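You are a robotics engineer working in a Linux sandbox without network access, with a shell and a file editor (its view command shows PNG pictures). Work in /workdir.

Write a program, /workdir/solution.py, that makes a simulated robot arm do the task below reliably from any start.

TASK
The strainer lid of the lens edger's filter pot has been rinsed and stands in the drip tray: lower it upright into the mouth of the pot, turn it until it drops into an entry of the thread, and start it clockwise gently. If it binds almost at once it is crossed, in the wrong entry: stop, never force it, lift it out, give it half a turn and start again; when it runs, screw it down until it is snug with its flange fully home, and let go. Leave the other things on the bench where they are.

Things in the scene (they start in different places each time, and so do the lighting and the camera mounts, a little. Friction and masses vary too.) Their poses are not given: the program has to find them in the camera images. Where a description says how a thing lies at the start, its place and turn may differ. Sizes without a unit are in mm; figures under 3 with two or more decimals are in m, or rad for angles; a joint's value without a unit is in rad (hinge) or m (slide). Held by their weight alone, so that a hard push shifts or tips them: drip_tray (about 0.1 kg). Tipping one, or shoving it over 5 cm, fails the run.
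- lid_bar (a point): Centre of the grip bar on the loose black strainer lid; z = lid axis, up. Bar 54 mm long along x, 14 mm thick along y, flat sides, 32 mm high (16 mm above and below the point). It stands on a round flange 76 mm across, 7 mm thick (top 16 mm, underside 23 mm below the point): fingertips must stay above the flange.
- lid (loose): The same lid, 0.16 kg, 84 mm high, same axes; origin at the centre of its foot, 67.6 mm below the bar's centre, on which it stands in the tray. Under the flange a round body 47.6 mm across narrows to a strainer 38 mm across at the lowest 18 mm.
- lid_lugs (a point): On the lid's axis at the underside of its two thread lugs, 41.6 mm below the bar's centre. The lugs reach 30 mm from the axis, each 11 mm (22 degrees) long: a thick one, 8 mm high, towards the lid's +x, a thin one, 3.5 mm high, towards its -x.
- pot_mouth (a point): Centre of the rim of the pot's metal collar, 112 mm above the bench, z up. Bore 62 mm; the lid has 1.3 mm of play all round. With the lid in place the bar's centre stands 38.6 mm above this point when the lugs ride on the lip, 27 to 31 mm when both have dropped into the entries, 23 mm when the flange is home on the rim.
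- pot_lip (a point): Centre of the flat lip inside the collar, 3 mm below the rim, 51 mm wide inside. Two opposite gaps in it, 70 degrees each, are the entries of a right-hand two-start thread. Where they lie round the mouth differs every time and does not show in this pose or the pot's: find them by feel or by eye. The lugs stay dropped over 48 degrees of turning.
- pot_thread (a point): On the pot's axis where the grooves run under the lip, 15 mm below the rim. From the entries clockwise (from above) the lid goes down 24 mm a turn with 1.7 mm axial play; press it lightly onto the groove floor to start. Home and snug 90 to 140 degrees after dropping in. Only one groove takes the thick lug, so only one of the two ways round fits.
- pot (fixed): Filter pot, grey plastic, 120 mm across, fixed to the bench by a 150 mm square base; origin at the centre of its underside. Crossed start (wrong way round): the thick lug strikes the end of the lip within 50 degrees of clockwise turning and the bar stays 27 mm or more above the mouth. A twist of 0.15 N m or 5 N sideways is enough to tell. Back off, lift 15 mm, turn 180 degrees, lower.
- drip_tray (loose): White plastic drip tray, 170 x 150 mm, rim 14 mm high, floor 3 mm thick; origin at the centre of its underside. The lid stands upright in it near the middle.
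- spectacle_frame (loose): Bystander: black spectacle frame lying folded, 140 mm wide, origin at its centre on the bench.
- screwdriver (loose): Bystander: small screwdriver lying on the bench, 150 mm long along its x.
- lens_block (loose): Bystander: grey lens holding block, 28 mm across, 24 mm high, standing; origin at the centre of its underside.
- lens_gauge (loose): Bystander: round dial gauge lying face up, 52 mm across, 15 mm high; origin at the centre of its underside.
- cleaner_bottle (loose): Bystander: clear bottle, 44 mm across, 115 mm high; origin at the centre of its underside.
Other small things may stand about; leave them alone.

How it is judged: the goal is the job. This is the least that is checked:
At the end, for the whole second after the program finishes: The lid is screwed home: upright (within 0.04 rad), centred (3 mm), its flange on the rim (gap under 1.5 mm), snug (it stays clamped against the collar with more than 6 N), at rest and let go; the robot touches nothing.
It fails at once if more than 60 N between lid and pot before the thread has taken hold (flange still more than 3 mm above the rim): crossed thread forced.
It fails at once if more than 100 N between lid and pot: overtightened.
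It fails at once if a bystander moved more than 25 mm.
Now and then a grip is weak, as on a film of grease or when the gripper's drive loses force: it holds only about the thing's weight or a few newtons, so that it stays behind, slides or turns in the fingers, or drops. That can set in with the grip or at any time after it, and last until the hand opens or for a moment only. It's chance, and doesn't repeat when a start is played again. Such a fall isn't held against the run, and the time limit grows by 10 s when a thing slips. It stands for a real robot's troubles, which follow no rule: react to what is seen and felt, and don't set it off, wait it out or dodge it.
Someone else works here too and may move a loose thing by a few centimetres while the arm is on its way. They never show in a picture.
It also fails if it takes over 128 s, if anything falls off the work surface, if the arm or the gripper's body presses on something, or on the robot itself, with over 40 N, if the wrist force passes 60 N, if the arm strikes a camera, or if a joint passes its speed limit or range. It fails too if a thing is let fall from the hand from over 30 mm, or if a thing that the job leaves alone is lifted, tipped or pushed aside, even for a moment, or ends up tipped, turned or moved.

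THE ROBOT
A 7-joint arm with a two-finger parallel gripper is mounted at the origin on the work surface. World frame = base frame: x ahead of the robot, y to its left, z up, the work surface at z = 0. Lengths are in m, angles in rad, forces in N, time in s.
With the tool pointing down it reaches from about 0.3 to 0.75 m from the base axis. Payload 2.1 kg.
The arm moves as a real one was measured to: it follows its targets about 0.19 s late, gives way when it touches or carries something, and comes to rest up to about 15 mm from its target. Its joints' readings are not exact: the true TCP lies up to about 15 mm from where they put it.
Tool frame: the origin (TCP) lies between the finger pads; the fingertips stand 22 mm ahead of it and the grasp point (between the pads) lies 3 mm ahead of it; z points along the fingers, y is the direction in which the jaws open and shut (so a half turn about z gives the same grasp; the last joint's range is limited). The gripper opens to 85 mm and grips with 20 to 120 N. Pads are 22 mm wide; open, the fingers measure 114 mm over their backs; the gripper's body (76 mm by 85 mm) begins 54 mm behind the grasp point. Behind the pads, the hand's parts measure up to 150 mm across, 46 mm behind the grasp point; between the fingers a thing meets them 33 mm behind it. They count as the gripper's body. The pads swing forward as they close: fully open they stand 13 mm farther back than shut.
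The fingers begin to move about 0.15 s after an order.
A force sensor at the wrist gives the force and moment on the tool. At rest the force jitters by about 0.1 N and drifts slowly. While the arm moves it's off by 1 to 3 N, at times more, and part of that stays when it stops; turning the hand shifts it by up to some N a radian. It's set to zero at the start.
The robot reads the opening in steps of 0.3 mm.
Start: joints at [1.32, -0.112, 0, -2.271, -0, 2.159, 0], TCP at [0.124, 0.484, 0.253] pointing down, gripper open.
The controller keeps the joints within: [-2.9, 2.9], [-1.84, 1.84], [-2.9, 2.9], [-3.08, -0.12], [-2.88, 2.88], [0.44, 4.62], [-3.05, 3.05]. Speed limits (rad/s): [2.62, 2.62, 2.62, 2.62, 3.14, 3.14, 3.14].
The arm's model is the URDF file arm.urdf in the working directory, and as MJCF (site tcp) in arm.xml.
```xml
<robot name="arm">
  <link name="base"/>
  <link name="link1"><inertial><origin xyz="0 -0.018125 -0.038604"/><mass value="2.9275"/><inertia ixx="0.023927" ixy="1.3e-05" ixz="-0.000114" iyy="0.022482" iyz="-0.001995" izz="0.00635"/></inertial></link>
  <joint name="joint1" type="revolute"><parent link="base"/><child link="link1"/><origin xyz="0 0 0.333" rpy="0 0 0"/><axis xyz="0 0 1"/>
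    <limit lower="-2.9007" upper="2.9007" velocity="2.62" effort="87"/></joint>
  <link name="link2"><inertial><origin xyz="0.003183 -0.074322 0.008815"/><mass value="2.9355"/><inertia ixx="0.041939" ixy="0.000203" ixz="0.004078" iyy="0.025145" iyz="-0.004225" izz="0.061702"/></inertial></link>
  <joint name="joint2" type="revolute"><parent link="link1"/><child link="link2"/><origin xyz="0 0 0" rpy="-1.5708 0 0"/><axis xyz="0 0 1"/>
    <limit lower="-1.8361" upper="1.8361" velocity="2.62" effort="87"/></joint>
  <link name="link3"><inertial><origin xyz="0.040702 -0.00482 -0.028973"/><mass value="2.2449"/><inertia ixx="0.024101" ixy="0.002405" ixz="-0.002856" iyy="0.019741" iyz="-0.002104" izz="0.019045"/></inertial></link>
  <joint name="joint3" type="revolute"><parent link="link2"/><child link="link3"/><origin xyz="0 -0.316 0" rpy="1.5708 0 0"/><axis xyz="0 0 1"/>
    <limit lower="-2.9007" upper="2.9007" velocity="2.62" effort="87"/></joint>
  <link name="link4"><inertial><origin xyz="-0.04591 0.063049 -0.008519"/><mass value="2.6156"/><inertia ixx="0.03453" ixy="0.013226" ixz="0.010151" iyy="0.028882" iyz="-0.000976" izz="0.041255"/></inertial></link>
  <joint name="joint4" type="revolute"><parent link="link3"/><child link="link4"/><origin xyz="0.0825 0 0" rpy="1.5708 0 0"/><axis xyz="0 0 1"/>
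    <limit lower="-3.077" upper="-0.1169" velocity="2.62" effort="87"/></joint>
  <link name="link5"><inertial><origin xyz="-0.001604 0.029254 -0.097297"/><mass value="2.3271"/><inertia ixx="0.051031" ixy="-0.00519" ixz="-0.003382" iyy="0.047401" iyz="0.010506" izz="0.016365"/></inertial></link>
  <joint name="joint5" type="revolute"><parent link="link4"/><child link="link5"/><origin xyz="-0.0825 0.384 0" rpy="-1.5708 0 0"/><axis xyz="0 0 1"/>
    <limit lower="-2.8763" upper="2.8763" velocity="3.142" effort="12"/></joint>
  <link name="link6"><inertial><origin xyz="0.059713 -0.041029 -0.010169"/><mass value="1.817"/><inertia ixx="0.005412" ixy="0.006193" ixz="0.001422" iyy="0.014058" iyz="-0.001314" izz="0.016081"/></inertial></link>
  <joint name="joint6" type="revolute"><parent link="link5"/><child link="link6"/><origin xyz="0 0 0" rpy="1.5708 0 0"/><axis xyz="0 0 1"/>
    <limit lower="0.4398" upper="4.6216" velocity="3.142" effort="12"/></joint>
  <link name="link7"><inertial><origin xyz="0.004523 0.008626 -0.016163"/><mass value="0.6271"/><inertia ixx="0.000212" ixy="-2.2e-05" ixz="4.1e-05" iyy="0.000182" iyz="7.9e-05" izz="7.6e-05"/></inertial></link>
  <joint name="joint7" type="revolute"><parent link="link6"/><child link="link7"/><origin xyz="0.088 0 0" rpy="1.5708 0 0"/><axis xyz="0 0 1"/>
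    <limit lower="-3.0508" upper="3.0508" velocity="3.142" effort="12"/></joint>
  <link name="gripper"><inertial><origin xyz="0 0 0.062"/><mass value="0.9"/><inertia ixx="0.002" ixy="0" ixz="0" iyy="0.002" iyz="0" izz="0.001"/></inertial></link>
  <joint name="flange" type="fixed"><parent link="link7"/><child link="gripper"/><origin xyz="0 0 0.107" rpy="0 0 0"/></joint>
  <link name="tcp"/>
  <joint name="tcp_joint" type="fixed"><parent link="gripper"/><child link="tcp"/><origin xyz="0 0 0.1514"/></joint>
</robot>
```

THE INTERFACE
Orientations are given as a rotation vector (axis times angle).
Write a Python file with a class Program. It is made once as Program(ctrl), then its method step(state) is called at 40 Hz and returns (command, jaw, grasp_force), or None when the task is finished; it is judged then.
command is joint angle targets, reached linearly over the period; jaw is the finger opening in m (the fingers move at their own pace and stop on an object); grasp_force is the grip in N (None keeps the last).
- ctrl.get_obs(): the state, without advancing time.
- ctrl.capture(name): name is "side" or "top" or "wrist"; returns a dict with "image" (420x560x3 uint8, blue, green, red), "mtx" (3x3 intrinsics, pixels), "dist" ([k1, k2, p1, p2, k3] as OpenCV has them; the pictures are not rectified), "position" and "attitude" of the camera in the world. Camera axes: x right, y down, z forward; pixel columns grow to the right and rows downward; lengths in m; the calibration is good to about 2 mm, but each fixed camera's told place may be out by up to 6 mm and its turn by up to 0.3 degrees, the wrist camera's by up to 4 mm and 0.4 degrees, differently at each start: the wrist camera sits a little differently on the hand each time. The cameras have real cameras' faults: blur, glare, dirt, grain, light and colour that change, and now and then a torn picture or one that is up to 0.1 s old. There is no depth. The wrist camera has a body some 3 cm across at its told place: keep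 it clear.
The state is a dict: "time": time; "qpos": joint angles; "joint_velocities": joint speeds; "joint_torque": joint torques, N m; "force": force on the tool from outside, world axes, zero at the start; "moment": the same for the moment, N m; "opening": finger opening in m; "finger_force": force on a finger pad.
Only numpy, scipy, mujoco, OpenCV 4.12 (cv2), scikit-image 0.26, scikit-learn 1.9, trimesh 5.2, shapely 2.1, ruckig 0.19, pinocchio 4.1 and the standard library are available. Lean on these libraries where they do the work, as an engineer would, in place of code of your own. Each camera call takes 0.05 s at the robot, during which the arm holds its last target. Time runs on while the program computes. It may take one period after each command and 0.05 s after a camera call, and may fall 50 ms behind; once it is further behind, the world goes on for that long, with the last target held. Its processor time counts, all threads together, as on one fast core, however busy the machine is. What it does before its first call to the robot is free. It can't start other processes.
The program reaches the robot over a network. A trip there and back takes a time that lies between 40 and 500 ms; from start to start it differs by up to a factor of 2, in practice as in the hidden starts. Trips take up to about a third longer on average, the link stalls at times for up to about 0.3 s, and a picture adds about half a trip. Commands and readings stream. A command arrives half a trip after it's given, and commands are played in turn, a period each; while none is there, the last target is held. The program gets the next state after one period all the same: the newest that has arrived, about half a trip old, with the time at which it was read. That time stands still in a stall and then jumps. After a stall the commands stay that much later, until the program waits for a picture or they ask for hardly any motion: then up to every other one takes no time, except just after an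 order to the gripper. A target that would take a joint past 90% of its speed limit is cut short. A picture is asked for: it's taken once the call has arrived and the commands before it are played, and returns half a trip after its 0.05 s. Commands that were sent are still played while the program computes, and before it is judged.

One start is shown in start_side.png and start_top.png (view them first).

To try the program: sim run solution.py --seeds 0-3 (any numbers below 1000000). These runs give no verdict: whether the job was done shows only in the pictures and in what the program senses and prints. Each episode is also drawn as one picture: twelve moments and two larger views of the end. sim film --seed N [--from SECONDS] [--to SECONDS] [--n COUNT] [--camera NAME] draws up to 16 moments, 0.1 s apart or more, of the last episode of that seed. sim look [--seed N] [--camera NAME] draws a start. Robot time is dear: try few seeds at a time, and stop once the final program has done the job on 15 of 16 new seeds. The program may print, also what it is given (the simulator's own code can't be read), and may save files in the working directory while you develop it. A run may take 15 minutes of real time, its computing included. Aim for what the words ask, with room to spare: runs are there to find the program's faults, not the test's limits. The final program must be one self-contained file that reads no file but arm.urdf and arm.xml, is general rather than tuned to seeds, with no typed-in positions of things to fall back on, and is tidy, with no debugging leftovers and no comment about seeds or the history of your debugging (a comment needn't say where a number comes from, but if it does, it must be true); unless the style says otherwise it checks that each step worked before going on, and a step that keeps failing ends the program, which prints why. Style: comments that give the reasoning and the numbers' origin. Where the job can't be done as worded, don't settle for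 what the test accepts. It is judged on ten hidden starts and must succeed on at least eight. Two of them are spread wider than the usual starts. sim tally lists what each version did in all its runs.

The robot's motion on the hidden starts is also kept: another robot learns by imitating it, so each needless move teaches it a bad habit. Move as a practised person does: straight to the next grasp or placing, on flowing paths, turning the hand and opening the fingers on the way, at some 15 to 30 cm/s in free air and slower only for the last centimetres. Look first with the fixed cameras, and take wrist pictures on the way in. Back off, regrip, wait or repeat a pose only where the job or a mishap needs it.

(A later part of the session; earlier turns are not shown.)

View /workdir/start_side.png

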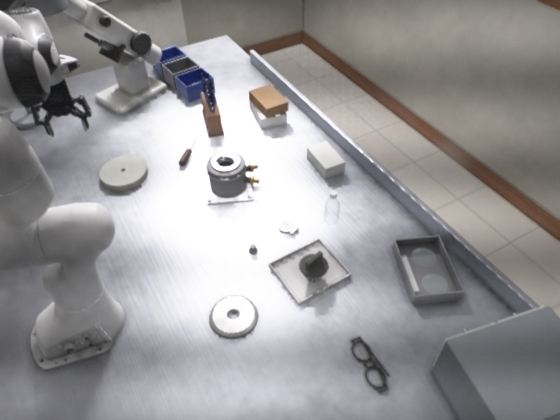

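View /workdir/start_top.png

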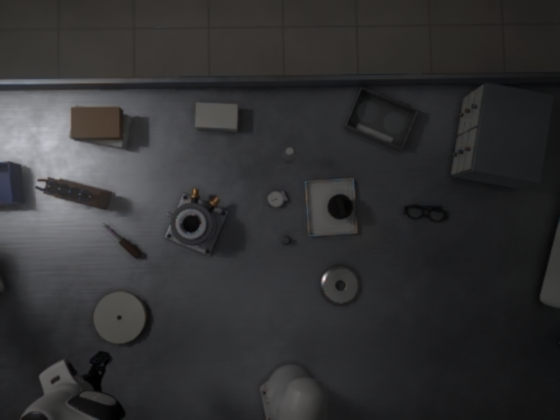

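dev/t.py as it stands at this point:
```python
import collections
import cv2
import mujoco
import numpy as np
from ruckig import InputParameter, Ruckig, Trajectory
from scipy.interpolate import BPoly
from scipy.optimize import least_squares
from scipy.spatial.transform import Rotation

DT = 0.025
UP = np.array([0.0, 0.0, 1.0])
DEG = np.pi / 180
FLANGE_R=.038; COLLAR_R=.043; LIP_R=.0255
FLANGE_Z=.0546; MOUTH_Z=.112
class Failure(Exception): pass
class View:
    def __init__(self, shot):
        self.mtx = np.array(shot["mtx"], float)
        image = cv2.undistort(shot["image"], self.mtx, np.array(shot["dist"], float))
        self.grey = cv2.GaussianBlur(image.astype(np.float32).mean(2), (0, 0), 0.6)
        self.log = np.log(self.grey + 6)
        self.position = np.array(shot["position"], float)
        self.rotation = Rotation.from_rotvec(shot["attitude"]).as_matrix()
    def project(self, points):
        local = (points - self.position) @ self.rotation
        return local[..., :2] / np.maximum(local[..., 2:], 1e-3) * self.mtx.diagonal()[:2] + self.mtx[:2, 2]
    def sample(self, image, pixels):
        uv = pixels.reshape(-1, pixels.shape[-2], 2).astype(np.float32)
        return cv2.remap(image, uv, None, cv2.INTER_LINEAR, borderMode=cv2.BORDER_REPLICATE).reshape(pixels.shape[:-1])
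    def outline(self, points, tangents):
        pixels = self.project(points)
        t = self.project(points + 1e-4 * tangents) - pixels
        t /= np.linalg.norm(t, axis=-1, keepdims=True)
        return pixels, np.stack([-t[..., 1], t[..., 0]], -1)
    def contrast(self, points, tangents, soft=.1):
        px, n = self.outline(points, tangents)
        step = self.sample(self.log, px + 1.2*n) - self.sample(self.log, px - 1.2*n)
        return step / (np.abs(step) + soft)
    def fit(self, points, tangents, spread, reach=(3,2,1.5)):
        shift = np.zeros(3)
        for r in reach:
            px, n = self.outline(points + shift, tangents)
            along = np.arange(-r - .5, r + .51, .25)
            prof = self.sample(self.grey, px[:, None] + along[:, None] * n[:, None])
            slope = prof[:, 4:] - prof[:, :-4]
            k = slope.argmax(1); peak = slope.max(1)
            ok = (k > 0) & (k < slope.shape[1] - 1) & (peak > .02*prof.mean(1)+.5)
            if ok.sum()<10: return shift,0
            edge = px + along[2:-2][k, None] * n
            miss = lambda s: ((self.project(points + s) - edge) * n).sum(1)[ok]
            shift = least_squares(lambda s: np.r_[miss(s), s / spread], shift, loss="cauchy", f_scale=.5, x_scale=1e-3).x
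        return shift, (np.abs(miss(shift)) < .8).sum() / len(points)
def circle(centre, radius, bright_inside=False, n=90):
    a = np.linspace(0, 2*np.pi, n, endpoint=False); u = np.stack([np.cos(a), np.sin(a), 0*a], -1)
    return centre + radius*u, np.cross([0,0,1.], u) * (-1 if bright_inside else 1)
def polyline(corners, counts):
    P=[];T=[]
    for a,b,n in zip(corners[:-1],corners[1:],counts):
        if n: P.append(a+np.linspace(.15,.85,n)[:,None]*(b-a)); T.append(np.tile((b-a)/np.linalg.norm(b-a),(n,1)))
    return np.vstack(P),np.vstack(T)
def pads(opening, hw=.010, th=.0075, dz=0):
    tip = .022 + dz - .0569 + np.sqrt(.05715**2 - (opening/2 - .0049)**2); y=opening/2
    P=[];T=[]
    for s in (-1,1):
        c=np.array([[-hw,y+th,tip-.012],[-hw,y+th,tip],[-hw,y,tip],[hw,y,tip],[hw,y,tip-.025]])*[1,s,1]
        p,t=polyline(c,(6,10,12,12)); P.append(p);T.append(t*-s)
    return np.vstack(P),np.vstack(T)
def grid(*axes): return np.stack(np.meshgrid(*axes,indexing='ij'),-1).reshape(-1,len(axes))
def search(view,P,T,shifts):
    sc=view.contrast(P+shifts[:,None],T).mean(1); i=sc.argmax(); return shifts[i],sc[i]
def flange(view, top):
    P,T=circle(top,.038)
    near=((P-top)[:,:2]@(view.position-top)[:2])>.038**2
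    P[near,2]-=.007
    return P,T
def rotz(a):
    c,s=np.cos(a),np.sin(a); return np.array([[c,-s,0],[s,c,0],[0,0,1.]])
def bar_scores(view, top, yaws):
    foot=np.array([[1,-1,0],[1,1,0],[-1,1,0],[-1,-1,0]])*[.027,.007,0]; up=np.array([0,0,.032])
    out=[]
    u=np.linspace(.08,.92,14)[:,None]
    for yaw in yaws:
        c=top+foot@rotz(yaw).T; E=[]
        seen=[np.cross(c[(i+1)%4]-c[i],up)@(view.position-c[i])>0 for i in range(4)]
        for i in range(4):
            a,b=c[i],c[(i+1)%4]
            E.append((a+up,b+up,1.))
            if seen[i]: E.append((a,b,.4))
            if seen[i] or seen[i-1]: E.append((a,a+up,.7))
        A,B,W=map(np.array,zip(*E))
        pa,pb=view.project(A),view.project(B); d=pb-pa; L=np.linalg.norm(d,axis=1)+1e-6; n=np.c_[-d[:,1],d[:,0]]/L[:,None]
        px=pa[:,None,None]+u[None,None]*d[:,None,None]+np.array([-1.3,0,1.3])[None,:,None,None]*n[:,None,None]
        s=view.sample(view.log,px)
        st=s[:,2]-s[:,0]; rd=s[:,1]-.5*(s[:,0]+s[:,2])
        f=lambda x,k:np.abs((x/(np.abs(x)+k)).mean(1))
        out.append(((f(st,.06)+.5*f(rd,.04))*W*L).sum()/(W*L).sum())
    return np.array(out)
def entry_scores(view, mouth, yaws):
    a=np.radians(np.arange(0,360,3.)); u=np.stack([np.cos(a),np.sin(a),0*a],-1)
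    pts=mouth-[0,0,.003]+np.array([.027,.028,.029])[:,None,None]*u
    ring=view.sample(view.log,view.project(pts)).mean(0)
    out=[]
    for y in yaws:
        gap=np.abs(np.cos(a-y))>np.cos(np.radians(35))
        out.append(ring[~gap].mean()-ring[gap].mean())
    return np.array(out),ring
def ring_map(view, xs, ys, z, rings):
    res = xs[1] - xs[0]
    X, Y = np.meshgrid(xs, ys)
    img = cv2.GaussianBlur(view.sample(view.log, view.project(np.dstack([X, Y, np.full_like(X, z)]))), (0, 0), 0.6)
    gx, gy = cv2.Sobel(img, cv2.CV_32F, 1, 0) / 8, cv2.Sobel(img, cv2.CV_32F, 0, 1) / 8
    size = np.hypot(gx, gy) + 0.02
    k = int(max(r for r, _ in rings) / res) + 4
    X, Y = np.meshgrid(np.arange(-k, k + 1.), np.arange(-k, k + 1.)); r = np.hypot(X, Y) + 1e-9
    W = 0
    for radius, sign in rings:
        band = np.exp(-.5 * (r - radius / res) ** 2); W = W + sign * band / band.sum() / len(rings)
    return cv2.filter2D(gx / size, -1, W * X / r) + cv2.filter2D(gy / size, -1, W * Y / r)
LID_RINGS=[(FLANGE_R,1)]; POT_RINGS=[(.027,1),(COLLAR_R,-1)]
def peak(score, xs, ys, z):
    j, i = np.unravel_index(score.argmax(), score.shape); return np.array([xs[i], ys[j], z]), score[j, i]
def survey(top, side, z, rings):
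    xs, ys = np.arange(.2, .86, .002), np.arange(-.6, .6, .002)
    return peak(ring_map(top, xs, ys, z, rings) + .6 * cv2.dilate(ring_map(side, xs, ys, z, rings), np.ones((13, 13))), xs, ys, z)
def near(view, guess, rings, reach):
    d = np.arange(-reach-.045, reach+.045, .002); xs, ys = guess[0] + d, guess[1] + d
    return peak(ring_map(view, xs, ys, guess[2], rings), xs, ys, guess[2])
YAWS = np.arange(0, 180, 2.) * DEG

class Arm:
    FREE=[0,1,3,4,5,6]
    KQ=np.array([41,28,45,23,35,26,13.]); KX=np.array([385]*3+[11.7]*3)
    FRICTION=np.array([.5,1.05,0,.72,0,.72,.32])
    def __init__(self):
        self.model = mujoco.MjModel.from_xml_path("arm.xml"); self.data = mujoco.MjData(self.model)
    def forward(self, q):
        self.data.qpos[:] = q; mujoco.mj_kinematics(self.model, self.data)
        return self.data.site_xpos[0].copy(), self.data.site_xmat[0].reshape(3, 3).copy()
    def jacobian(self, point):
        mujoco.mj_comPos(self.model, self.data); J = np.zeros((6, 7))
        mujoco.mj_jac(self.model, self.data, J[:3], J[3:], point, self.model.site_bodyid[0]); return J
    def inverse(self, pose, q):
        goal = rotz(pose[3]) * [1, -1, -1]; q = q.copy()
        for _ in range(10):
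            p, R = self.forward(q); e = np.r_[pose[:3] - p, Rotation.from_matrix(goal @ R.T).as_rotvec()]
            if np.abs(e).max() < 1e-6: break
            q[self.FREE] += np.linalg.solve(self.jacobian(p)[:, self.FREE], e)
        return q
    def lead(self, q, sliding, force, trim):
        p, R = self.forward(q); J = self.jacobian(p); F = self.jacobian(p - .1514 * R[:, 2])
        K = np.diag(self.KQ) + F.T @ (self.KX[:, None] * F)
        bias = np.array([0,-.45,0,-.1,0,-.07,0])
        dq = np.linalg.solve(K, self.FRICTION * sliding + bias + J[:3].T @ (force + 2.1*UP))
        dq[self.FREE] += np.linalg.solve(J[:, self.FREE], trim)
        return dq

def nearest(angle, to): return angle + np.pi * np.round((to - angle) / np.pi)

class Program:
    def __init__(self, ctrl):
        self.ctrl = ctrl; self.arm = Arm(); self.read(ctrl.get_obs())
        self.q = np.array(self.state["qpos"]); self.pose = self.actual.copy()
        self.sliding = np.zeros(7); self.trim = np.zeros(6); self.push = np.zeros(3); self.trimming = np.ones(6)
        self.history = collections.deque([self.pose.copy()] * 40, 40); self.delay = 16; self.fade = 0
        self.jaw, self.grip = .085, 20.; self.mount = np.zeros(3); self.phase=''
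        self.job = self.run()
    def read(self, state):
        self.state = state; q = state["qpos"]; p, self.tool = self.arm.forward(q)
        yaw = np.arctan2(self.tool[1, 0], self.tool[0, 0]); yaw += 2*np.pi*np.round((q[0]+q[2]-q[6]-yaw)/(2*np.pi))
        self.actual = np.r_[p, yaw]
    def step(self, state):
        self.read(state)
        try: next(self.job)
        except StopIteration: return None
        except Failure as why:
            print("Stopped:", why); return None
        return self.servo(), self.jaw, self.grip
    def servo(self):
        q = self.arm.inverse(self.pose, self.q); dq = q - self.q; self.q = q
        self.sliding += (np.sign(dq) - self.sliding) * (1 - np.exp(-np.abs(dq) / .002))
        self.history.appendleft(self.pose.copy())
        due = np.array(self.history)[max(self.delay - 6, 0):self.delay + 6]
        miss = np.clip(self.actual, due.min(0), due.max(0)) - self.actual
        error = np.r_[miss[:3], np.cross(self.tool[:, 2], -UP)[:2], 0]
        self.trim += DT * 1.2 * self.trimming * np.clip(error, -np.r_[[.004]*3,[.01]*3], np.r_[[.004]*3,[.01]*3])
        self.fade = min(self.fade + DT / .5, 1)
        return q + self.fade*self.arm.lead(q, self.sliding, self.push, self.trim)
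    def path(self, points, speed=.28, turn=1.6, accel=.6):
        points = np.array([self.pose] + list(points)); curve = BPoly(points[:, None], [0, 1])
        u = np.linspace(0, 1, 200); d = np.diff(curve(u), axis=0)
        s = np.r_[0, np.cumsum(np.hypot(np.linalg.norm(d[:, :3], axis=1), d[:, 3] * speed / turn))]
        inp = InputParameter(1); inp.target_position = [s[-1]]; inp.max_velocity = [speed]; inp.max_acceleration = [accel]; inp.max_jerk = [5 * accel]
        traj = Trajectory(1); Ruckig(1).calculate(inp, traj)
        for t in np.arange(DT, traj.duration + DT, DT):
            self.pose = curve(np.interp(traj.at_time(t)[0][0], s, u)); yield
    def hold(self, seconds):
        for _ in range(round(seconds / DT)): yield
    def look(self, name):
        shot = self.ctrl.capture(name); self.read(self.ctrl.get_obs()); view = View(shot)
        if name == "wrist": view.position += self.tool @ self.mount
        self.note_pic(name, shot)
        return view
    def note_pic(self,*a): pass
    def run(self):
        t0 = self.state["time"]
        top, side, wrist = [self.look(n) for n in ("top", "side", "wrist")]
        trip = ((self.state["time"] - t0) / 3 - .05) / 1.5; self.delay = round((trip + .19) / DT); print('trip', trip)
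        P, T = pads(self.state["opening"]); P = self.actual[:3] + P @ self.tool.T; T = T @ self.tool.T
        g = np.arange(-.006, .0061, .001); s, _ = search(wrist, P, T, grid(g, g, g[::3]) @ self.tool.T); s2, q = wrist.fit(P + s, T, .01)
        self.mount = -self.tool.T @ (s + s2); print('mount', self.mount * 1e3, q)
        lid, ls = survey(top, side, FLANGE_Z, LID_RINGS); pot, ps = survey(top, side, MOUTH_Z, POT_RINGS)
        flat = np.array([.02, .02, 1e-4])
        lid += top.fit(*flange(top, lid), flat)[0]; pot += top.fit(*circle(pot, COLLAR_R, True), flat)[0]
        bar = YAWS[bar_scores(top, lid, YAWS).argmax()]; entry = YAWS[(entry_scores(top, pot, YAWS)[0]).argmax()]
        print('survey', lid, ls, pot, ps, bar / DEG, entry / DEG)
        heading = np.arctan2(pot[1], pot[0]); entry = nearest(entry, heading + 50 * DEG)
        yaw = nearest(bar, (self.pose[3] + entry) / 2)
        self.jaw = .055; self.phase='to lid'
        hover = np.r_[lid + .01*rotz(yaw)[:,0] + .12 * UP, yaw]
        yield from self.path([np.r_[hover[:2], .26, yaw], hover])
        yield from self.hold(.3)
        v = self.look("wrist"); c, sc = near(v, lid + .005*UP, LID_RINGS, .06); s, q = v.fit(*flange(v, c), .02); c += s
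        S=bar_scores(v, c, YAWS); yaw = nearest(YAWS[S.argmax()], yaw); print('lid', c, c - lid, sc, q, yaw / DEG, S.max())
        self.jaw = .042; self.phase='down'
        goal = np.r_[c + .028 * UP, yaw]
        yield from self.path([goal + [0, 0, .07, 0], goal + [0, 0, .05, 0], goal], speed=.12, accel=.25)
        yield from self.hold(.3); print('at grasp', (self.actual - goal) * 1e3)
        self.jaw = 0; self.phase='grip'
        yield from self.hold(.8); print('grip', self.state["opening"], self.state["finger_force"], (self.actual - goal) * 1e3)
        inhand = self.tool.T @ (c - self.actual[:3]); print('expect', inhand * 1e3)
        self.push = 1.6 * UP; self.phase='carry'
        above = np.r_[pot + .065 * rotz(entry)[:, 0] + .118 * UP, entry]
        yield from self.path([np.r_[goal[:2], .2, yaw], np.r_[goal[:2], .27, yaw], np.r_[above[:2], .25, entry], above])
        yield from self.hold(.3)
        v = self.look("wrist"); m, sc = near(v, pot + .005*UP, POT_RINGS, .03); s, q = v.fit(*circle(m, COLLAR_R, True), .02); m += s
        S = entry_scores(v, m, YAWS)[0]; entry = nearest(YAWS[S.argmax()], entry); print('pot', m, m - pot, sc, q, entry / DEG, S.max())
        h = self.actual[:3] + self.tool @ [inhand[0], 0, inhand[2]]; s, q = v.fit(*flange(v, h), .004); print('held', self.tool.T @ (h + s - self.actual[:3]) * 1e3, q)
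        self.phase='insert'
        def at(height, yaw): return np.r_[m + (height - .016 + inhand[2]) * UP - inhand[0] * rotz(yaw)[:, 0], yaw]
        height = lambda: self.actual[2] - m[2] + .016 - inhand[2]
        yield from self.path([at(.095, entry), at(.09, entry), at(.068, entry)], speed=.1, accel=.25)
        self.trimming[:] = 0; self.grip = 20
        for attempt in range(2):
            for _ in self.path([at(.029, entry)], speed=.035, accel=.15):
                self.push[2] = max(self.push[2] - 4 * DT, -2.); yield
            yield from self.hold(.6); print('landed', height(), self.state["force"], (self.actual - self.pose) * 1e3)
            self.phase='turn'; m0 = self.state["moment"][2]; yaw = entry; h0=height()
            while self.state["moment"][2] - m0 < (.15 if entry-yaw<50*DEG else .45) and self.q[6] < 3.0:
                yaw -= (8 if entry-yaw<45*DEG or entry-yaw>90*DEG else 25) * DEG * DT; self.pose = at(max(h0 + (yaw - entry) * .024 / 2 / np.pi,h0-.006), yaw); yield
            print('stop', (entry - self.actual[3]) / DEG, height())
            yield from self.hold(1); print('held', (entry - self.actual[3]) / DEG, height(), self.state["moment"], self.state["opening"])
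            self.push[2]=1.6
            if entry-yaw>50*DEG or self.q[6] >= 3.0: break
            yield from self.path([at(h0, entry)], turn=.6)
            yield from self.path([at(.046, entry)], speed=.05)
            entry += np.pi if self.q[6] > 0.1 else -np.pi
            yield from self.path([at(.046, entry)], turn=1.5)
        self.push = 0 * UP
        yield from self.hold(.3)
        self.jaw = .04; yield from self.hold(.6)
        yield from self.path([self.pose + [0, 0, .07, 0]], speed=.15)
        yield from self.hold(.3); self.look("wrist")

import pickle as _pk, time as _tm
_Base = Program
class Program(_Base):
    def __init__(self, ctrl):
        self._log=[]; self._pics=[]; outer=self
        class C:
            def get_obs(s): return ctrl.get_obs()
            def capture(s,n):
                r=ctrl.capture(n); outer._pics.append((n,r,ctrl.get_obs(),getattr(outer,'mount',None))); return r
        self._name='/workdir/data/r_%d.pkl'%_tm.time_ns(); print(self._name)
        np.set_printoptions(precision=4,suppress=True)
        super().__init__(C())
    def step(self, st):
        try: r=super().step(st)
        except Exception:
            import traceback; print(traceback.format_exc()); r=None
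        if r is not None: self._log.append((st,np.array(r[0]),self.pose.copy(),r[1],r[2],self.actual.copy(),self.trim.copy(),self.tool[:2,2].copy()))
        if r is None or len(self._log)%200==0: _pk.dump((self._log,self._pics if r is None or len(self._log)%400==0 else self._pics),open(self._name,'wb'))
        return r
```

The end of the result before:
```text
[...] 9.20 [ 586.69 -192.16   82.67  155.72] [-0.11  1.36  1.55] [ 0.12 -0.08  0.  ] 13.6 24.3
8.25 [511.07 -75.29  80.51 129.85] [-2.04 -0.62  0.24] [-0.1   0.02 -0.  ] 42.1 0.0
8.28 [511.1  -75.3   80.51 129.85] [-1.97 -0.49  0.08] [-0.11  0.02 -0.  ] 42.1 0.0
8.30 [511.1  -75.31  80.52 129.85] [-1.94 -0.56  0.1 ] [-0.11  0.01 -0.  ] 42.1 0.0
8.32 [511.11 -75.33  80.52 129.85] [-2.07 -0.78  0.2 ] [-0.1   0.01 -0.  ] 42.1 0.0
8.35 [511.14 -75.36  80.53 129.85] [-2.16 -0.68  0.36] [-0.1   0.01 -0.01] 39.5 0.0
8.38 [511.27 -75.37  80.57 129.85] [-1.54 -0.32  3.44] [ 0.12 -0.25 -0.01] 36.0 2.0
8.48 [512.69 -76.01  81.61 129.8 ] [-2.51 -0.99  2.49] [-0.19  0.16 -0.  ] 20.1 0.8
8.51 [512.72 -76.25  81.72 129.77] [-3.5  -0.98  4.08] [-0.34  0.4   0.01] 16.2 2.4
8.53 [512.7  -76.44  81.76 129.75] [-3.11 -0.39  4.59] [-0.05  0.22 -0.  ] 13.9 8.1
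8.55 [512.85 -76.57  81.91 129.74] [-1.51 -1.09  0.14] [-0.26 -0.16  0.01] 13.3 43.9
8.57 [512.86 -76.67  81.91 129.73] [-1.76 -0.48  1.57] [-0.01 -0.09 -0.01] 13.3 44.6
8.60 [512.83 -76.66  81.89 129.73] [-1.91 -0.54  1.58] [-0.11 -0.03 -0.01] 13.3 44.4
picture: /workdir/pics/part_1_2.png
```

```bash
cd /workdir; cat > solution.py <<'E'
"""Screw the strainer lid into the mouth of the filter pot.

The fixed cameras give the places of lid and pot, the heading of the grip bar and
the heading of the thread's entries. One wrist picture above the lid and one above
the pot repeat that in the arm's own, slightly wrong, coordinates. The rest is done
by feel. A pose is (x, y, z, yaw) of the downward pointing TCP; the hand's x axis
lies along the grip bar, and turning clockwise lowers the yaw.
"""
import collections

import cv2
import mujoco
import numpy as np
from ruckig import InputParameter, Ruckig, Trajectory
from scipy.interpolate import BPoly, CubicSpline
from scipy.optimize import least_squares
from scipy.spatial.transform import Rotation

DT = 0.025
DEG = np.pi / 180
UP = np.array([0.0, 0.0, 1.0])

# Lid and pot, from the task's description. The lid is located by the centre of its
# flange's top face; its "height" is that of the bar's centre above the pot's mouth.
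FLANGE_RADIUS = 0.038
BAR_ABOVE_FLANGE = 0.016
FLANGE_Z = 0.0546           # standing in the tray: 3 + 67.6 - 16 mm
MOUTH_Z = 0.112
COLLAR_RADIUS = 0.043       # not given: measured in the top camera's pictures
LID_WEIGHT = 1.6
PITCH = 0.024 / (2 * np.pi)
HEIGHT_HOME = 0.023
HEIGHT_DROPPED = 0.035      # between 31 mm (in the entries) and 38.6 mm (on the lip)
HEIGHT_INSIDE = 0.046       # above this the lid's body is not yet within the lip
ENTRY_HALF = 24 * DEG       # the lugs stay dropped over 48 degrees

GRASP_ABOVE_FLANGE = 0.032  # fingertips 10 mm clear of the flange, 22 mm of bar held
GRIP_FORCE = 25.0
WRIST_LIMIT = 2.98          # joint 7 ends at 3.05
BIND_TORQUE = 0.15          # "enough to tell" a crossed start
SNUG_TORQUE = 0.42

HEADINGS = np.arange(0, 180, 2.0) * DEG
LID_RINGS = [(FLANGE_RADIUS, 1)]                # (radius, +1 if brighter outside)
POT_RINGS = [(0.027, 1), (COLLAR_RADIUS, -1)]


class Failure(Exception):
    """The job cannot go on; the message says why."""


class Mishap(Exception):
    """The hand does not have the lid as planned: it must be found and gripped anew."""


def rot_z(angle):
    return Rotation.from_rotvec(angle * UP).as_matrix()


def along(yaw):
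    return np.array([np.cos(yaw), np.sin(yaw), 0.0])


def nearest(heading, to):
    """Bar and entries look the same after a half turn: take the version nearest `to`."""
    return heading + np.pi * np.round((to - heading) / np.pi)


def raised(pose, rise):
    return pose + [0, 0, rise, 0]


# ---------------------------------------------------------------------------- seeing

class View:
    """One picture with its camera. An outline is a pair (points, tangents) in space,
    directed so that the brighter side is on its right hand as the camera sees it."""

    def __init__(self, shot):
        self.mtx = np.array(shot["mtx"], float)
        image = cv2.undistort(shot["image"], self.mtx, np.array(shot["dist"], float))
        self.grey = cv2.GaussianBlur(image.astype(np.float32).mean(2), (0, 0), 0.6)
        self.log = np.log(self.grey + 6)    # steps in it do not depend on the exposure
        self.position = np.array(shot["position"], float)
        self.rotation = Rotation.from_rotvec(shot["attitude"]).as_matrix()

    def project(self, points):
        local = (points - self.position) @ self.rotation
        return local[..., :2] / np.maximum(local[..., 2:], 1e-3) * self.mtx.diagonal()[:2] + self.mtx[:2, 2]

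    @staticmethod
    def sample(image, pixels):
        rows = pixels.reshape(-1, pixels.shape[-2], 2).astype(np.float32)
        values = cv2.remap(image, rows, None, cv2.INTER_LINEAR, borderMode=cv2.BORDER_REPLICATE)
        return values.reshape(pixels.shape[:-1])

    def normals(self, points, tangents):
        """Pixels of an outline and unit normals towards its brighter side."""
        pixels = self.project(points)
        run = self.project(points + 1e-4 * tangents) - pixels
        run /= np.linalg.norm(run, axis=-1, keepdims=True)
        return pixels, np.stack([-run[..., 1], run[..., 0]], -1)

    def best_shift(self, outline, shifts):
        """Of the given shifts, the one that lays the outline on most edges."""
        pixels, normal = self.normals(outline[0] + shifts[:, None], outline[1])
        step = self.sample(self.log, pixels + 1.2 * normal) - self.sample(self.log, pixels - 1.2 * normal)
        return shifts[(step / (np.abs(step) + 0.1)).mean(1).argmax()]

    def fit(self, outline, spread):
        """Shift an outline onto the edges within 3 pixels of it; `spread` is how far off
        it may be (m). Returns the shift and the share of the outline that found an edge."""
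        points, tangents = outline
        shift = np.zeros(3)
        for reach in (3, 2, 1.5):
            pixels, normal = self.normals(points + shift, tangents)
            offsets = np.arange(-reach - 0.5, reach + 0.51, 0.25)
            profile = self.sample(self.grey, pixels[:, None] + offsets[:, None] * normal[:, None])
            slope = profile[:, 4:] - profile[:, :-4]
            best = slope.argmax(1)
            found = (best > 0) & (best < slope.shape[1] - 1) & (slope.max(1) > 0.02 * profile.mean(1) + 0.5)
            if found.sum() < 10:
                return shift, 0.0
            edges = pixels + offsets[2:-2][best, None] * normal

            def misses(trial):
                return ((self.project(points + trial) - edges) * normal).sum(1)[found]

            shift = least_squares(lambda trial: np.r_[misses(trial), trial / spread], shift,
                                  loss="cauchy", f_scale=0.5, x_scale=1e-3).x
        return shift, (np.abs(misses(shift)) < 0.8).sum() / len(points)

    def ring_map(self, xs, ys, z, rings):
        """For each centre in the plane z, how well the picture's gradients agree with
        concentric circles (1 at best). Their strength hardly counts, as the light varies."""
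        x, y = np.meshgrid(xs, ys)
        plane = self.sample(self.log, self.project(np.dstack([x, y, np.full_like(x, z)])))
        plane = cv2.GaussianBlur(plane, (0, 0), 0.6)
        gx, gy = cv2.Sobel(plane, -1, 1, 0) / 8, cv2.Sobel(plane, -1, 0, 1) / 8
        strength = np.hypot(gx, gy) + 0.02
        cell = xs[1] - xs[0]
        half = round(COLLAR_RADIUS / cell) + 4
        y, x = np.mgrid[-half:half + 1, -half:half + 1]
        r = np.hypot(x, y) + 1e-9
        bands = [(np.exp(-0.5 * (r - radius / cell) ** 2), sign) for radius, sign in rings]
        weight = sum(sign * band / band.sum() for band, sign in bands) / len(rings) / r
        return cv2.filter2D(gx / strength, -1, weight * x) + cv2.filter2D(gy / strength, -1, weight * y)


def circle(centre, radius, bright_inside=False):
    angles = np.arange(90) * 4 * DEG
    radial = np.c_[np.cos(angles), np.sin(angles), 0 * angles]
    return centre + radius * radial, np.cross(UP, radial) * (-1 if bright_inside else 1)


def collar_outline(view, mouth):
    return circle(mouth, COLLAR_RADIUS, bright_inside=True)


def flange_outline(view, lid):
    """Where the 7 mm flange faces the camera its lower edge is the one in silhouette."""
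    points, tangents = circle(lid, FLANGE_RADIUS)
    points[(points - lid)[:, :2] @ (view.position - lid)[:2] > FLANGE_RADIUS ** 2, 2] -= 0.007
    return points, tangents


def pad_outline(opening):
    """Silhouette of the fully open finger pads in the tool frame. Their tips stand
    22 - 13 mm ahead of the TCP; 20 x 7.5 mm is the section that fits the pictures best."""
    corners = np.array([[-10, 7.5, -3.7], [-10, 7.5, 8.3], [-10, 0, 8.3], [10, 0, 8.3], [10, 0, -16.7]]) / 1000
    points, tangents = [], []
    for side in (-1, 1):
        pad = (corners + [0, opening / 2, 0]) * [1, side, 1]
        for a, b, count in zip(pad, pad[1:], (6, 10, 12, 12)):
            points.append(a + np.linspace(0.15, 0.85, count)[:, None] * (b - a))
            tangents.append(np.tile(side * (a - b) / np.linalg.norm(a - b), (count, 1)))
    return np.vstack(points), np.vstack(tangents)


def peak(scores, xs, ys, z):
    row, column = np.unravel_index(scores.argmax(), scores.shape)
    return scores[row, column], np.array([xs[column], ys[row], z])


def find_on_bench(top, side, z, rings, outline):
    """Search all the arm can reach. The side camera only votes, within 12 mm, since the
    two calibrations disagree by that much. None if there is no convincing match."""
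    xs, ys = np.arange(0.2, 0.86, 0.002), np.arange(-0.6, 0.6, 0.002)
    votes = cv2.dilate(side.ring_map(xs, ys, z, rings), np.ones((13, 13)))
    score, centre = peak(top.ring_map(xs, ys, z, rings) + 0.6 * votes, xs, ys, z)
    shift, share = top.fit(outline(top, centre), np.array([0.02, 0.02, 1e-4]))
    print('bench', score, share)
    return centre + shift if score > 0.8 and share > 0.6 else None


def find_near(view, guess, reach, rings, outline):
    """Search a wrist picture round a guess. The circle's size gives the height as well."""
    span = np.arange(-reach - 0.045, reach + 0.045, 0.002)
    xs, ys = guess[0] + span, guess[1] + span
    score, centre = max((peak(view.ring_map(xs, ys, z, rings), xs, ys, z)
                         for z in guess[2] + np.array([-0.006, 0.004, 0.014])), key=lambda match: match[0])
    shift, share = view.fit(outline(view, centre), 0.02)
    print('near', score, share, centre + shift - guess)
    return centre + shift if score > 0.4 and share > 0.5 else None


def bar_heading(view, lid):
    """The bar is black on black, so the contrast is averaged along each edge that a
    heading would show; a step of either sign and a thin glint both count."""
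    rise = 2 * BAR_ABOVE_FLANGE * UP
    footprint = np.array([[1, -1, 0], [1, 1, 0], [-1, 1, 0], [-1, -1, 0]]) * [0.027, 0.007, 0]
    scores = []
    for heading in HEADINGS:
        corners = lid + footprint @ rot_z(heading).T
        following = np.roll(corners, -1, 0)
        facing = (np.cross(following - corners, UP) * (view.position - corners)).sum(1) > 0
        # Top, bottom and upright edges; the hidden ones get no weight.
        starts = view.project(np.vstack([corners + rise, corners, corners]))
        runs = view.project(np.vstack([following + rise, following, corners + rise])) - starts
        lengths = np.linalg.norm(runs, axis=1) + 1e-6
        weights = lengths * np.r_[np.ones(4), 0.4 * facing, 0.7 * (facing | np.roll(facing, 1))]
        pixels = starts[:, None] + np.linspace(0.08, 0.92, 14)[:, None] * runs[:, None]
        across = (1.3 * runs[:, ::-1] * [-1, 1] / lengths[:, None])[:, None]
        left, middle, right = (view.sample(view.log, pixels + k * across) for k in (-1, 0, 1))
        step, glint = right - left, middle - (left + right) / 2
        evidence = (np.abs((step / (np.abs(step) + 0.06)).mean(1))
                    + 0.5 * np.abs((glint / (np.abs(glint) + 0.04)).mean(1)))
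        scores.append(np.average(evidence, weights=weights))
    return HEADINGS[np.argmax(scores)]


def entry_scores(view, mouth):
    """For each heading, how much darker than the rest of the lip two 70 degree gaps are."""
    angles = np.arange(120) * 3 * DEG
    radial = np.c_[np.cos(angles), np.sin(angles), 0 * angles]
    lip = mouth - 0.003 * UP + np.array([0.027, 0.028, 0.029])[:, None, None] * radial
    ring = view.sample(view.log, view.project(lip)).mean(0)
    gaps = np.abs(np.cos(angles - HEADINGS[:, None])) > np.cos(35 * DEG)
    return np.array([ring[~gap].mean() - ring[gap].mean() for gap in gaps])


# ---------------------------------------------------------------------------- the arm

class Arm:
    """Kinematics, and a model of the soft controller to feed forward through.

    The numbers were fitted to logged joint torques: the controller acts as springs and
    dampers in the joints plus Cartesian ones at the flange (about 0.5 N/mm at the TCP),
    and the joints have dry friction worth 2 to 3 N there."""

    FREE = [0, 1, 3, 4, 5, 6]       # joint 3 stays at zero, so the elbow stays up
    FLANGE_TO_TCP = 0.1514
    JOINT_SPRING = np.array([41, 30, 50, 24, 35, 26, 13.5])
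    JOINT_DAMPER = np.array([5, 7, 5, 5, 3, 2.4, 1.7])
    FLANGE_SPRING = np.repeat([380, 11.8], 3)
    FLANGE_DAMPER = np.repeat([36, 1.6], 3)
    FRICTION = np.array([0.58, 1.0, 0, 0.7, 0, 0.72, 0.33])
    # Load that the controller does not compensate: constant, per N m of gravity, per rad.
    BIAS = np.array([[-0.1, 0.94, 0, -1.46, 0, 0.14, 0],
                     [0, 0.079, 0, 0.104, 0, 0, 0],
                     [0.4, 2.03, 0, 0, 0, 0, 0]])

    def __init__(self):
        self.model = mujoco.MjModel.from_xml_path("arm.xml")
        self.data = mujoco.MjData(self.model)

    def forward(self, q):
        self.data.qpos[:] = q
        mujoco.mj_kinematics(self.model, self.data)
        mujoco.mj_comPos(self.model, self.data)
        return self.data.site_xpos[0].copy(), self.data.site_xmat[0].reshape(3, 3).copy()

    def jacobian(self, point):
        """Of a point on the hand, at the joints last given to forward()."""
        jac = np.zeros((6, 7))
        mujoco.mj_jac(self.model, self.data, jac[:3], jac[3:], point, self.model.site_bodyid[0])
        return jac

    def inverse(self, pose, q):
        goal, q = rot_z(pose[3]) * [1, -1, -1], q.copy()
        for _ in range(10):
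            position, rotation = self.forward(q)
            error = np.r_[pose[:3] - position, Rotation.from_matrix(goal @ rotation.T).as_rotvec()]
            if np.abs(error).max() < 1e-7:
                break
            q[self.FREE] += np.linalg.solve(self.jacobian(position)[:, self.FREE], error)
        return q

    def lead(self, q, speed, acceleration, sliding, force, trim):
        """How far the target must stand off q for the arm to follow q, exert `force` at
        the TCP and be displaced by the twist `trim`. `sliding` is -1 to 1 for each joint."""
        position, rotation = self.forward(q)
        tcp, flange = self.jacobian(position), self.jacobian(position - self.FLANGE_TO_TCP * rotation[:, 2])
        self.data.qvel[:] = 0
        mujoco.mj_forward(self.model, self.data)
        torque = np.zeros(7)
        mujoco.mj_mulM(self.model, self.data, torque, acceleration)
        torque += self.BIAS[0] + self.BIAS[1] * self.data.qfrc_bias + self.BIAS[2] * q
        torque += self.JOINT_DAMPER * speed + flange.T @ (self.FLANGE_DAMPER * (flange @ speed))
        torque += self.FRICTION * sliding + tcp[:3].T @ force
        lead = np.linalg.solve(np.diag(self.JOINT_SPRING) + flange.T * self.FLANGE_SPRING @ flange, torque)
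        lead[self.FREE] += np.linalg.solve(tcp[:, self.FREE], trim)
        return lead


class Motion:
    """Carries the wanted pose and turns it into joint targets, one per period."""

    def __init__(self, state):
        self.arm = Arm()
        self.read(state)
        self.pose = self.actual.copy()
        self.q = self.arm.inverse(self.pose, np.array(state["qpos"]))
        self.history = collections.deque([self.pose.copy()] * 48, 48)
        self.speed, self.acceleration, self.sliding = np.zeros((3, 7))
        self.force = np.zeros(3)    # to be exerted by the hand
        self.trim = np.zeros(6)     # integrated error of position and tilt
        self.touching = False       # the lid rests on something: give way, don't correct
        self.delay = 0.5            # from a command until its effect is read
        self.fade_in = 0.0
        self.path_speed = 0.0

    def read(self, state):
        q = state["qpos"]
        position, self.tool = self.arm.forward(q)
        yaw = np.arctan2(self.tool[1, 0], self.tool[0, 0])
        turns = np.round((q[0] + q[2] - q[6] - yaw) / (2 * np.pi))
        self.actual = np.r_[position, yaw + 2 * np.pi * turns]

    def command(self):
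        q = self.arm.inverse(self.pose, self.q)
        moved, self.q = q - self.q, q
        # The differences are smoothed over two periods or so, to keep the targets smooth.
        change = 0.5 * (moved / DT - self.speed)
        self.speed += change
        self.acceleration += 0.5 * (np.clip(change / DT, -4, 4) - self.acceleration)
        # Friction is reversed over 2 mrad of travel. In contact only joint 7 has to run.
        self.sliding += (np.sign(moved) - self.sliding) * (1 - np.exp(-np.abs(moved) / 0.002))
        self.history.appendleft(self.pose.copy())
        if self.touching:
            self.sliding[:6] *= 0.85
        else:
            self.integrate_error()
        self.fade_in = min(self.fade_in + DT / 0.4, 1.0)
        lead = self.arm.lead(q, self.speed, self.acceleration, self.sliding, self.force, self.trim)
        return q + self.fade_in * lead

    def integrate_error(self):
        """The delay is only known to some 0.15 s, so any pose wanted in that window is
        right. A gain of 1.2/s is about what the delay allows without ringing."""
        ticks = round(self.delay / DT)
        due = np.array(self.history)[max(ticks - 6, 0):ticks + 7]
        miss = np.clip(self.actual, due.min(0), due.max(0)) - self.actual
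        tilt = np.cross(self.tool[:, 2], -UP)
        self.trim += 1.2 * DT * np.r_[np.clip(miss[:3], -0.003, 0.003), np.clip(tilt, -0.01, 0.01)]

    def path(self, *points, speed=0.27, turn=1.6, acceleration=0.6, end_speed=0.0):
        """Follow the Bezier curve through the given control poses, jerk-limited. `turn`
        is the top yaw rate. With an end speed the next path carries straight on."""
        curve = BPoly(np.array([self.pose, *points])[:, None], [0, 1])
        poses = curve(np.linspace(0, 1, 60))
        steps = np.diff(poses, axis=0) * [1, 1, 1, speed / turn]
        distance = np.r_[0, np.cumsum(np.linalg.norm(steps, axis=1) + 1e-9)]
        timing, trajectory = InputParameter(1), Trajectory(1)
        timing.current_velocity, timing.target_velocity = [self.path_speed], [end_speed]
        timing.target_position, timing.max_velocity = [distance[-1]], [speed]
        timing.max_acceleration, timing.max_jerk = [acceleration], [5 * acceleration]
        Ruckig(1).calculate(timing, trajectory)
        pose_at = CubicSpline(distance, poses)
        self.path_speed = 0.0
        for time in np.linspace(0, trajectory.duration, round(trajectory.duration / DT + 0.5) + 1)[1:]:
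            self.pose = pose_at(trajectory.at_time(time)[0][0])
            yield
        self.path_speed = end_speed

    def brake(self):
        """Run out an abandoned path in 0.3 s."""
        step, self.path_speed = self.history[0] - self.history[1], 0.0
        for share in np.linspace(1, 0, 12):
            self.pose = self.pose + share * step
            yield

    def wrist_angle(self, position, yaw):
        """Joint 7 for a yaw: with the hand down, joint 1 faces the TCP and 7 does the rest."""
        return np.arctan2(position[1], position[0]) - yaw


def hold(seconds):
    for _ in range(round(seconds / DT)):
        yield


def until(action, condition):
    """Play an action, but break it off and return True once the condition holds."""
    for _ in action:
        yield
        if condition():
            return True
    return False


# ---------------------------------------------------------------------------- the job

class Program:
    def __init__(self, ctrl):
        self.ctrl = ctrl
        self.state = ctrl.get_obs()
        self.motion = Motion(self.state)
        self.jaw = 0.085
        self.recent = collections.deque([np.zeros(4)] * 12, 12)    # force and twist
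        self.mount = np.zeros(3)    # the wrist camera's true less its told place, tool frame
        self.lid = self.bar = None      # where the lid was last seen, and its heading
        self.mouth = self.entry = None  # the pot's mouth, and the heading of its entries
        self.held = None                # the lid in the tool frame
        self.job = self.run()

    def step(self, state):
        self.read(state)
        self.recent.append(np.r_[state["force"], state["moment"][2]])
        try:
            next(self.job)
        except StopIteration:
            return None
        except Failure as reason:
            print("Stopped:", reason)
            return None
        return self.motion.command(), self.jaw, GRIP_FORCE

    # -- senses

    def read(self, state):
        self.state = state
        self.motion.read(state)

    def look(self, camera):
        view = View(self.ctrl.capture(camera))
        self.read(self.ctrl.get_obs())
        if camera == "wrist":
            view.position += self.motion.tool @ self.mount
        return view

    def felt(self, ticks=2):
        """Force and twist about the vertical on the hand, over the last few readings."""
        return np.median(np.array(self.recent)[-ticks:], axis=0)

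    def lid_lost(self):
        return self.state["opening"] < 0.011

    def grip_weak(self):
        return self.state["finger_force"] < 0.6 * GRIP_FORCE

    def height(self):
        return self.motion.actual[2] - self.held[2] + BAR_ABOVE_FLANGE - self.mouth[2]

    def over_mouth(self, height, yaw):
        """The hand's pose that puts the held lid on the pot's axis."""
        rise = height - BAR_ABOVE_FLANGE + self.held[2]
        return np.r_[self.mouth + rise * UP - self.held[0] * along(yaw), yaw]

    def survey(self):
        began = self.state["time"]
        top, side, wrist = (self.look(camera) for camera in ("top", "side", "wrist"))
        trip = ((self.state["time"] - began) / 3 - 0.05) / 1.5
        self.motion.delay = min(trip + 0.2, 0.9)
        print('delay', self.motion.delay)
        tool = self.motion.tool
        points, tangents = pad_outline(self.state["opening"])
        points, tangents = self.motion.actual[:3] + points @ tool.T, tangents @ tool.T
        shifts = np.mgrid[-6:7, -6:7, -6:7:3].reshape(3, -1).T / 1000
        coarse = wrist.best_shift((points, tangents), shifts @ tool.T)
        fine, share = wrist.fit((points + coarse, tangents), 0.01)
        self.mount = -tool.T @ (coarse + fine)
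        print('mount', self.mount * 1e3, share)
        self.lid = find_on_bench(top, side, FLANGE_Z, LID_RINGS, flange_outline)
        self.mouth = find_on_bench(top, side, MOUTH_Z, POT_RINGS, collar_outline)
        self.bar = bar_heading(top, self.lid)
        self.entry_votes = 0.5 * entry_scores(top, self.mouth)
        self.entry = HEADINGS[self.entry_votes.argmax()]
        print('survey', self.lid, self.mouth, self.bar / DEG, self.entry / DEG)

    def choose_yaws(self):
        m = self.motion
        travel = (self.mouth - self.lid)[:2] / np.linalg.norm((self.mouth - self.lid)[:2])
        options = []
        for bar in self.bar + np.pi * np.arange(-2, 3):
            for entry in self.entry + np.pi * np.arange(-2, 3):
                grasp, drop = m.wrist_angle(self.lid, bar), m.wrist_angle(self.mouth, entry)
                if abs(grasp) < 2.6 and -2.7 < drop < 2.0:
                    cost = abs(grasp - m.q[6]) + abs(drop - grasp) + 0.7 * along(entry)[:2] @ travel
                    options.append((cost, bar, entry))
        _, self.bar, self.entry = min(options)

    def grasp(self):
        m = self.motion
        self.jaw = 0.055
        hover = np.r_[self.lid + 0.01 * along(self.bar) + 0.12 * UP, self.bar]
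        yield from m.path(np.r_[hover[:2], max(m.pose[2], hover[2]), self.bar], hover)
        yield from hold(0.2)
        view = self.look("wrist")
        self.lid = find_near(view, self.lid, 0.06, LID_RINGS, flange_outline)
        self.bar = nearest(bar_heading(view, self.lid), self.bar)
        self.jaw = 0.042
        goal = np.r_[self.lid + GRASP_ABOVE_FLANGE * UP, self.bar]
        yield from m.path(raised(goal, 0.07), raised(goal, 0.05), goal, speed=0.13, acceleration=0.25)
        yield from self.close()
        self.held = m.tool.T @ (self.lid - m.actual[:3])
        print('held', self.held * 1e3)

    def close(self):
        for _ in range(4):
            self.jaw = 0.0
            yield from until(hold(2), lambda: self.state["opening"] < 0.016)
            yield from hold(0.1)
            if self.lid_lost() or self.state["opening"] > 0.016:
                raise Mishap("the fingers missed the bar")
            if not self.grip_weak():
                return
            print("The grip is weak: gripping again")
            self.jaw = 0.03
            yield from until(hold(2), lambda: self.state["opening"] > 0.025)
        raise Failure("the gripper keeps losing its force")

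    def carry(self):
        m = self.motion
        m.force[2] = LID_WEIGHT
        start = m.pose
        above = np.r_[self.mouth + 0.065 * along(self.entry) + 0.122 * UP, self.entry]
        path = m.path(raised(start, 0.12), raised(start, 0.18), raised(above, 0.02), above)
        if (yield from until(path, self.lid_lost)):
            yield from m.brake()
            raise Mishap("the lid slipped out")
        yield from hold(0.2)
        view = self.look("wrist")
        self.mouth = find_near(view, self.mouth, 0.03, POT_RINGS, collar_outline)
        self.entry = nearest(HEADINGS[(self.entry_votes + entry_scores(view, self.mouth)).argmax()], self.entry)
        self.held[1] = 0
        shift, share = view.fit(flange_outline(view, m.actual[:3] + m.tool @ self.held), 0.004)
        print('entry', self.entry / DEG, 'in hand', m.tool.T @ shift * 1e3, share)

    def lower(self, yaw, lifted=False):
        m = self.motion
        free = self.felt(12)[2]
        goal = self.over_mouth(0.025, yaw)
        landed = lambda: self.felt(3)[2] > free + 4
        if not (yield from until(m.path(goal, speed=0.03, acceleration=0.25), landed)):
            yield from until(hold(m.delay), landed)
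        m.touching = True
        print('landed', self.height(), (m.actual - goal) * 1e3)
        for _ in m.path(self.over_mouth(self.height(), yaw), speed=0.06):
            m.force[2] = max(m.force[2] - 15 * DT, -3)
            yield
        m.force[2] = -3
        for t in np.arange(0, 4, DT):
            if self.height() < HEIGHT_DROPPED:
                break
            m.force[:2] = 5 * np.sin(np.pi * t) * along(yaw)[:2]
            m.pose[2] = max(m.pose[2] - 0.01 * DT, self.over_mouth(self.height() - 0.003, yaw)[2])
            yield
        m.force[:2] = 0
        print('seated', t, self.height())

    def turn(self):
        m = self.motion
        zero = self.felt(12)[3]
        rate = 0
        while True:
            turned = self.entry - m.pose[3]
            twist = self.felt()[3] - zero
            if twist > (BIND_TORQUE if self.entry - m.actual[3] < 50 * DEG else SNUG_TORQUE):
                break
            if m.q[6] > WRIST_LIMIT:
                break
            want = (10 if turned < 42 * DEG or turned > 85 * DEG else 40) * DEG
            rate += np.clip(want - rate, -3 * DT, 1.5 * DT)
            yaw = m.pose[3] - rate * DT
            goal = self.over_mouth(max(0.0295 - turned * PITCH, HEIGHT_HOME), yaw)
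            m.pose = np.r_[goal[:2], m.pose[2] + np.clip(goal[2] - m.pose[2], -0.01 * DT, 0.01 * DT), yaw]
            yield
        print('stop', (self.entry - m.actual[3]) / DEG, self.height(), twist)
        yield from hold(1)
        print('held', (self.entry - m.actual[3]) / DEG, (self.entry - m.pose[3]) / DEG, self.height(), self.felt()[3] - zero)
        return self.entry - m.actual[3] > 50 * DEG or m.q[6] > WRIST_LIMIT

    def run(self):
        m = self.motion
        self.survey()
        self.choose_yaws()
        for _ in range(4):
            try:
                yield from self.grasp()
                yield from self.carry()
                break
            except Mishap as mishap:
                print(mishap)
                m.force[:] = 0
        yaw = self.entry - 8 * DEG
        yield from m.path(self.over_mouth(0.102, yaw), self.over_mouth(0.09, yaw), self.over_mouth(0.058, yaw),
                          speed=0.1, acceleration=0.25, end_speed=0.03)
        yield from self.lower(yaw)
        if not (yield from self.turn()):
            yield from m.path(self.over_mouth(0.03, self.entry - 8 * DEG), turn=0.6)
            m.force[2], m.touching = LID_WEIGHT, False
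            yield from m.path(self.over_mouth(0.047, m.pose[3]), speed=0.05)
            self.entry += np.pi if m.q[6] > 0.17 else -np.pi
            yield from m.path(self.over_mouth(0.047, self.entry - 8 * DEG), turn=1.5)
            yield from self.lower(self.entry - 8 * DEG)
            yield from self.turn()
        m.force[:] = 0
        yield from m.path(m.actual)
        self.jaw = 0.04
        yield from hold(0.4)
        m.touching = False
        yield from m.path(raised(m.pose, 0.07), speed=0.15)
        yield from hold(0.3)
        self.look("wrist")
E
sed -i 's/self.pose.copy(),r\[1\],r\[2\],self.actual.copy(),self.trim.copy(),self.tool\[:2,2\].copy()/self.motion.pose.copy(),r[1],r[2],self.motion.actual.copy(),self.motion.trim.copy(),self.motion.tool[:2,2].copy()/' dev/wrap.txt
cat > dev/go.sh <<'E'
cd /workdir; cat solution.py dev/wrap.txt > dev/t.py; sim run dev/t.py --seeds $1
E
sh dev/go.sh 1-3
```

```text
seed 1: ran (27.02 s, 0.23 s of it while the program computed)
  peaks (forces smoothed over 0.04 s; joint_speed as a share of its limit): {'wrist_N': 3.92, 'joint_speed': 0.28}
  printed:
    /workdir/data/r_1799216341343039201.pkl
    delay 0.4240666666666667
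    mount [-1.4519 -2.336   0.2817] 0.9625
    bench 1.324519 1.0
    bench 1.197191 1.0
    survey [0.4723 0.3449 0.0546] [ 0.5819 -0.2753  0.112 ] 160.0 166.0
    near 0.74624807 0.6777777777777778 [ 0.0147 -0.0093  0.0005]
    held [ 1.2679 -1.1189 33.3681]
    near 0.66144216 0.9444444444444444 [ 0.0097 -0.02    0.0058]
    entry -13.999999999999995 in hand [-2.3788  0.4051 -3.6792] 0.4444444444444444
    landed 0.025146698923680558 [ 0.528   0.2356  0.1467 -3.3064]
    seated 0.0 0.02516202053951501
    stop 118.13867026204555 0.018384532633762787 0.4418214234755257
    held 121.36172105370949 122.91917280431785 0.01834117645468171 0.8124257428278561
seed 2: ran (34.79 s, 0.12 s of it while the program computed)
  peaks (forces smoothed over 0.04 s; joint_speed as a share of its limit): {'wrist_N': 6.78, 'joint_speed': 0.5}
  printed:
    /workdir/data/r_1799216341392835144.pkl
    delay 0.5240666666666667
    mount [-2.8216  0.7933 -1.1473] 0.975
    bench 1.4263282 1.0
    bench 1.3225021 1.0
    survey [ 0.5836 -0.182   0.0546] [0.5988 0.1568 0.112 ] 156.0 72.0
    near 0.8782865 0.8222222222222222 [-0.0001 -0.0069  0.0038]
    held [ 2.8516 -0.0935 32.9678]
    near 0.58570063 0.9 [ 0.0018 -0.004   0.0048]
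    entry 72.0 in hand [-1.1199 -0.1066 -1.5447] 0.4777777777777778
    landed 0.040885041776371395 [ 0.7564 -2.2821 15.885  -1.5404]
    seated 0.0 0.027966709243851445
    stop 24.910304153977734 0.0266688216303326 0.17153727577163494
    held 29.43086011740067 31.037147932934896 0.02662231930651429 1.0036640331838167
    landed 0.028146442148227785 [  0.7933   0.7693   3.1464 -13.1268]
    seated 0.0 0.028141868660724684
    stop 39.145389279885755 0.02617498747499611 0.10999683143245717
    held 49.71167845950858 49.22690180983064 0.02546875813710961 0.09534882366439094
seed 3: ran (32.21 s, 0.13 s of it while the program computed)
  peaks (forces smoothed over 0.04 s; joint_speed as a share of its limit): {'wrist_N': 7.75, 'joint_speed': 0.5}
  printed:
    /workdir/data/r_1799216341356067580.pkl
    delay 0.3851777777777778
    mount [0.5861 0.3966 1.2595] 0.975
    bench 1.3130398 0.8888888888888888
    bench 1.296664 1.0
    survey [0.4875 0.179  0.0546] [ 0.5396 -0.2667  0.112 ] 144.0 68.0
    near 0.76452076 0.6444444444444445 [0.0089 0.0045 0.0014]
    held [-1.2124  1.1519 32.8263]
    near 0.7383145 1.0 [ 0.0061 -0.0032  0.0044]
    entry 72.0 in hand [ 1.0434  0.1562 -0.914 ] 0.4888888888888889
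    landed 0.026307020053408167 [-0.4359 -0.0818  1.307  -1.1931]
    seated 0.0 0.02629355559807571
    stop 27.389346696515137 0.025461326924509184 0.1840725213373429
    held 30.595456961173767 32.287147932934886 0.02541127213825227 1.0381079372861355
    landed 0.026744213141885007 [  0.4077   0.3528   1.7442 -15.4164]
    seated 0.0 0.02683205775852303
    stop 77.1753808698864 0.021583807798535123 0.02766956934748787
    held 89.97785826116565 89.16917280431835 0.02108109581431465 0.06786074754064852
seed 1 drawn, picture: /workdir/pics/film_20_1.png
seed 2 drawn, picture: /workdir/pics/film_20_2.png
seed 3 drawn, picture: /workdir/pics/film_20_3.png
3 run
```

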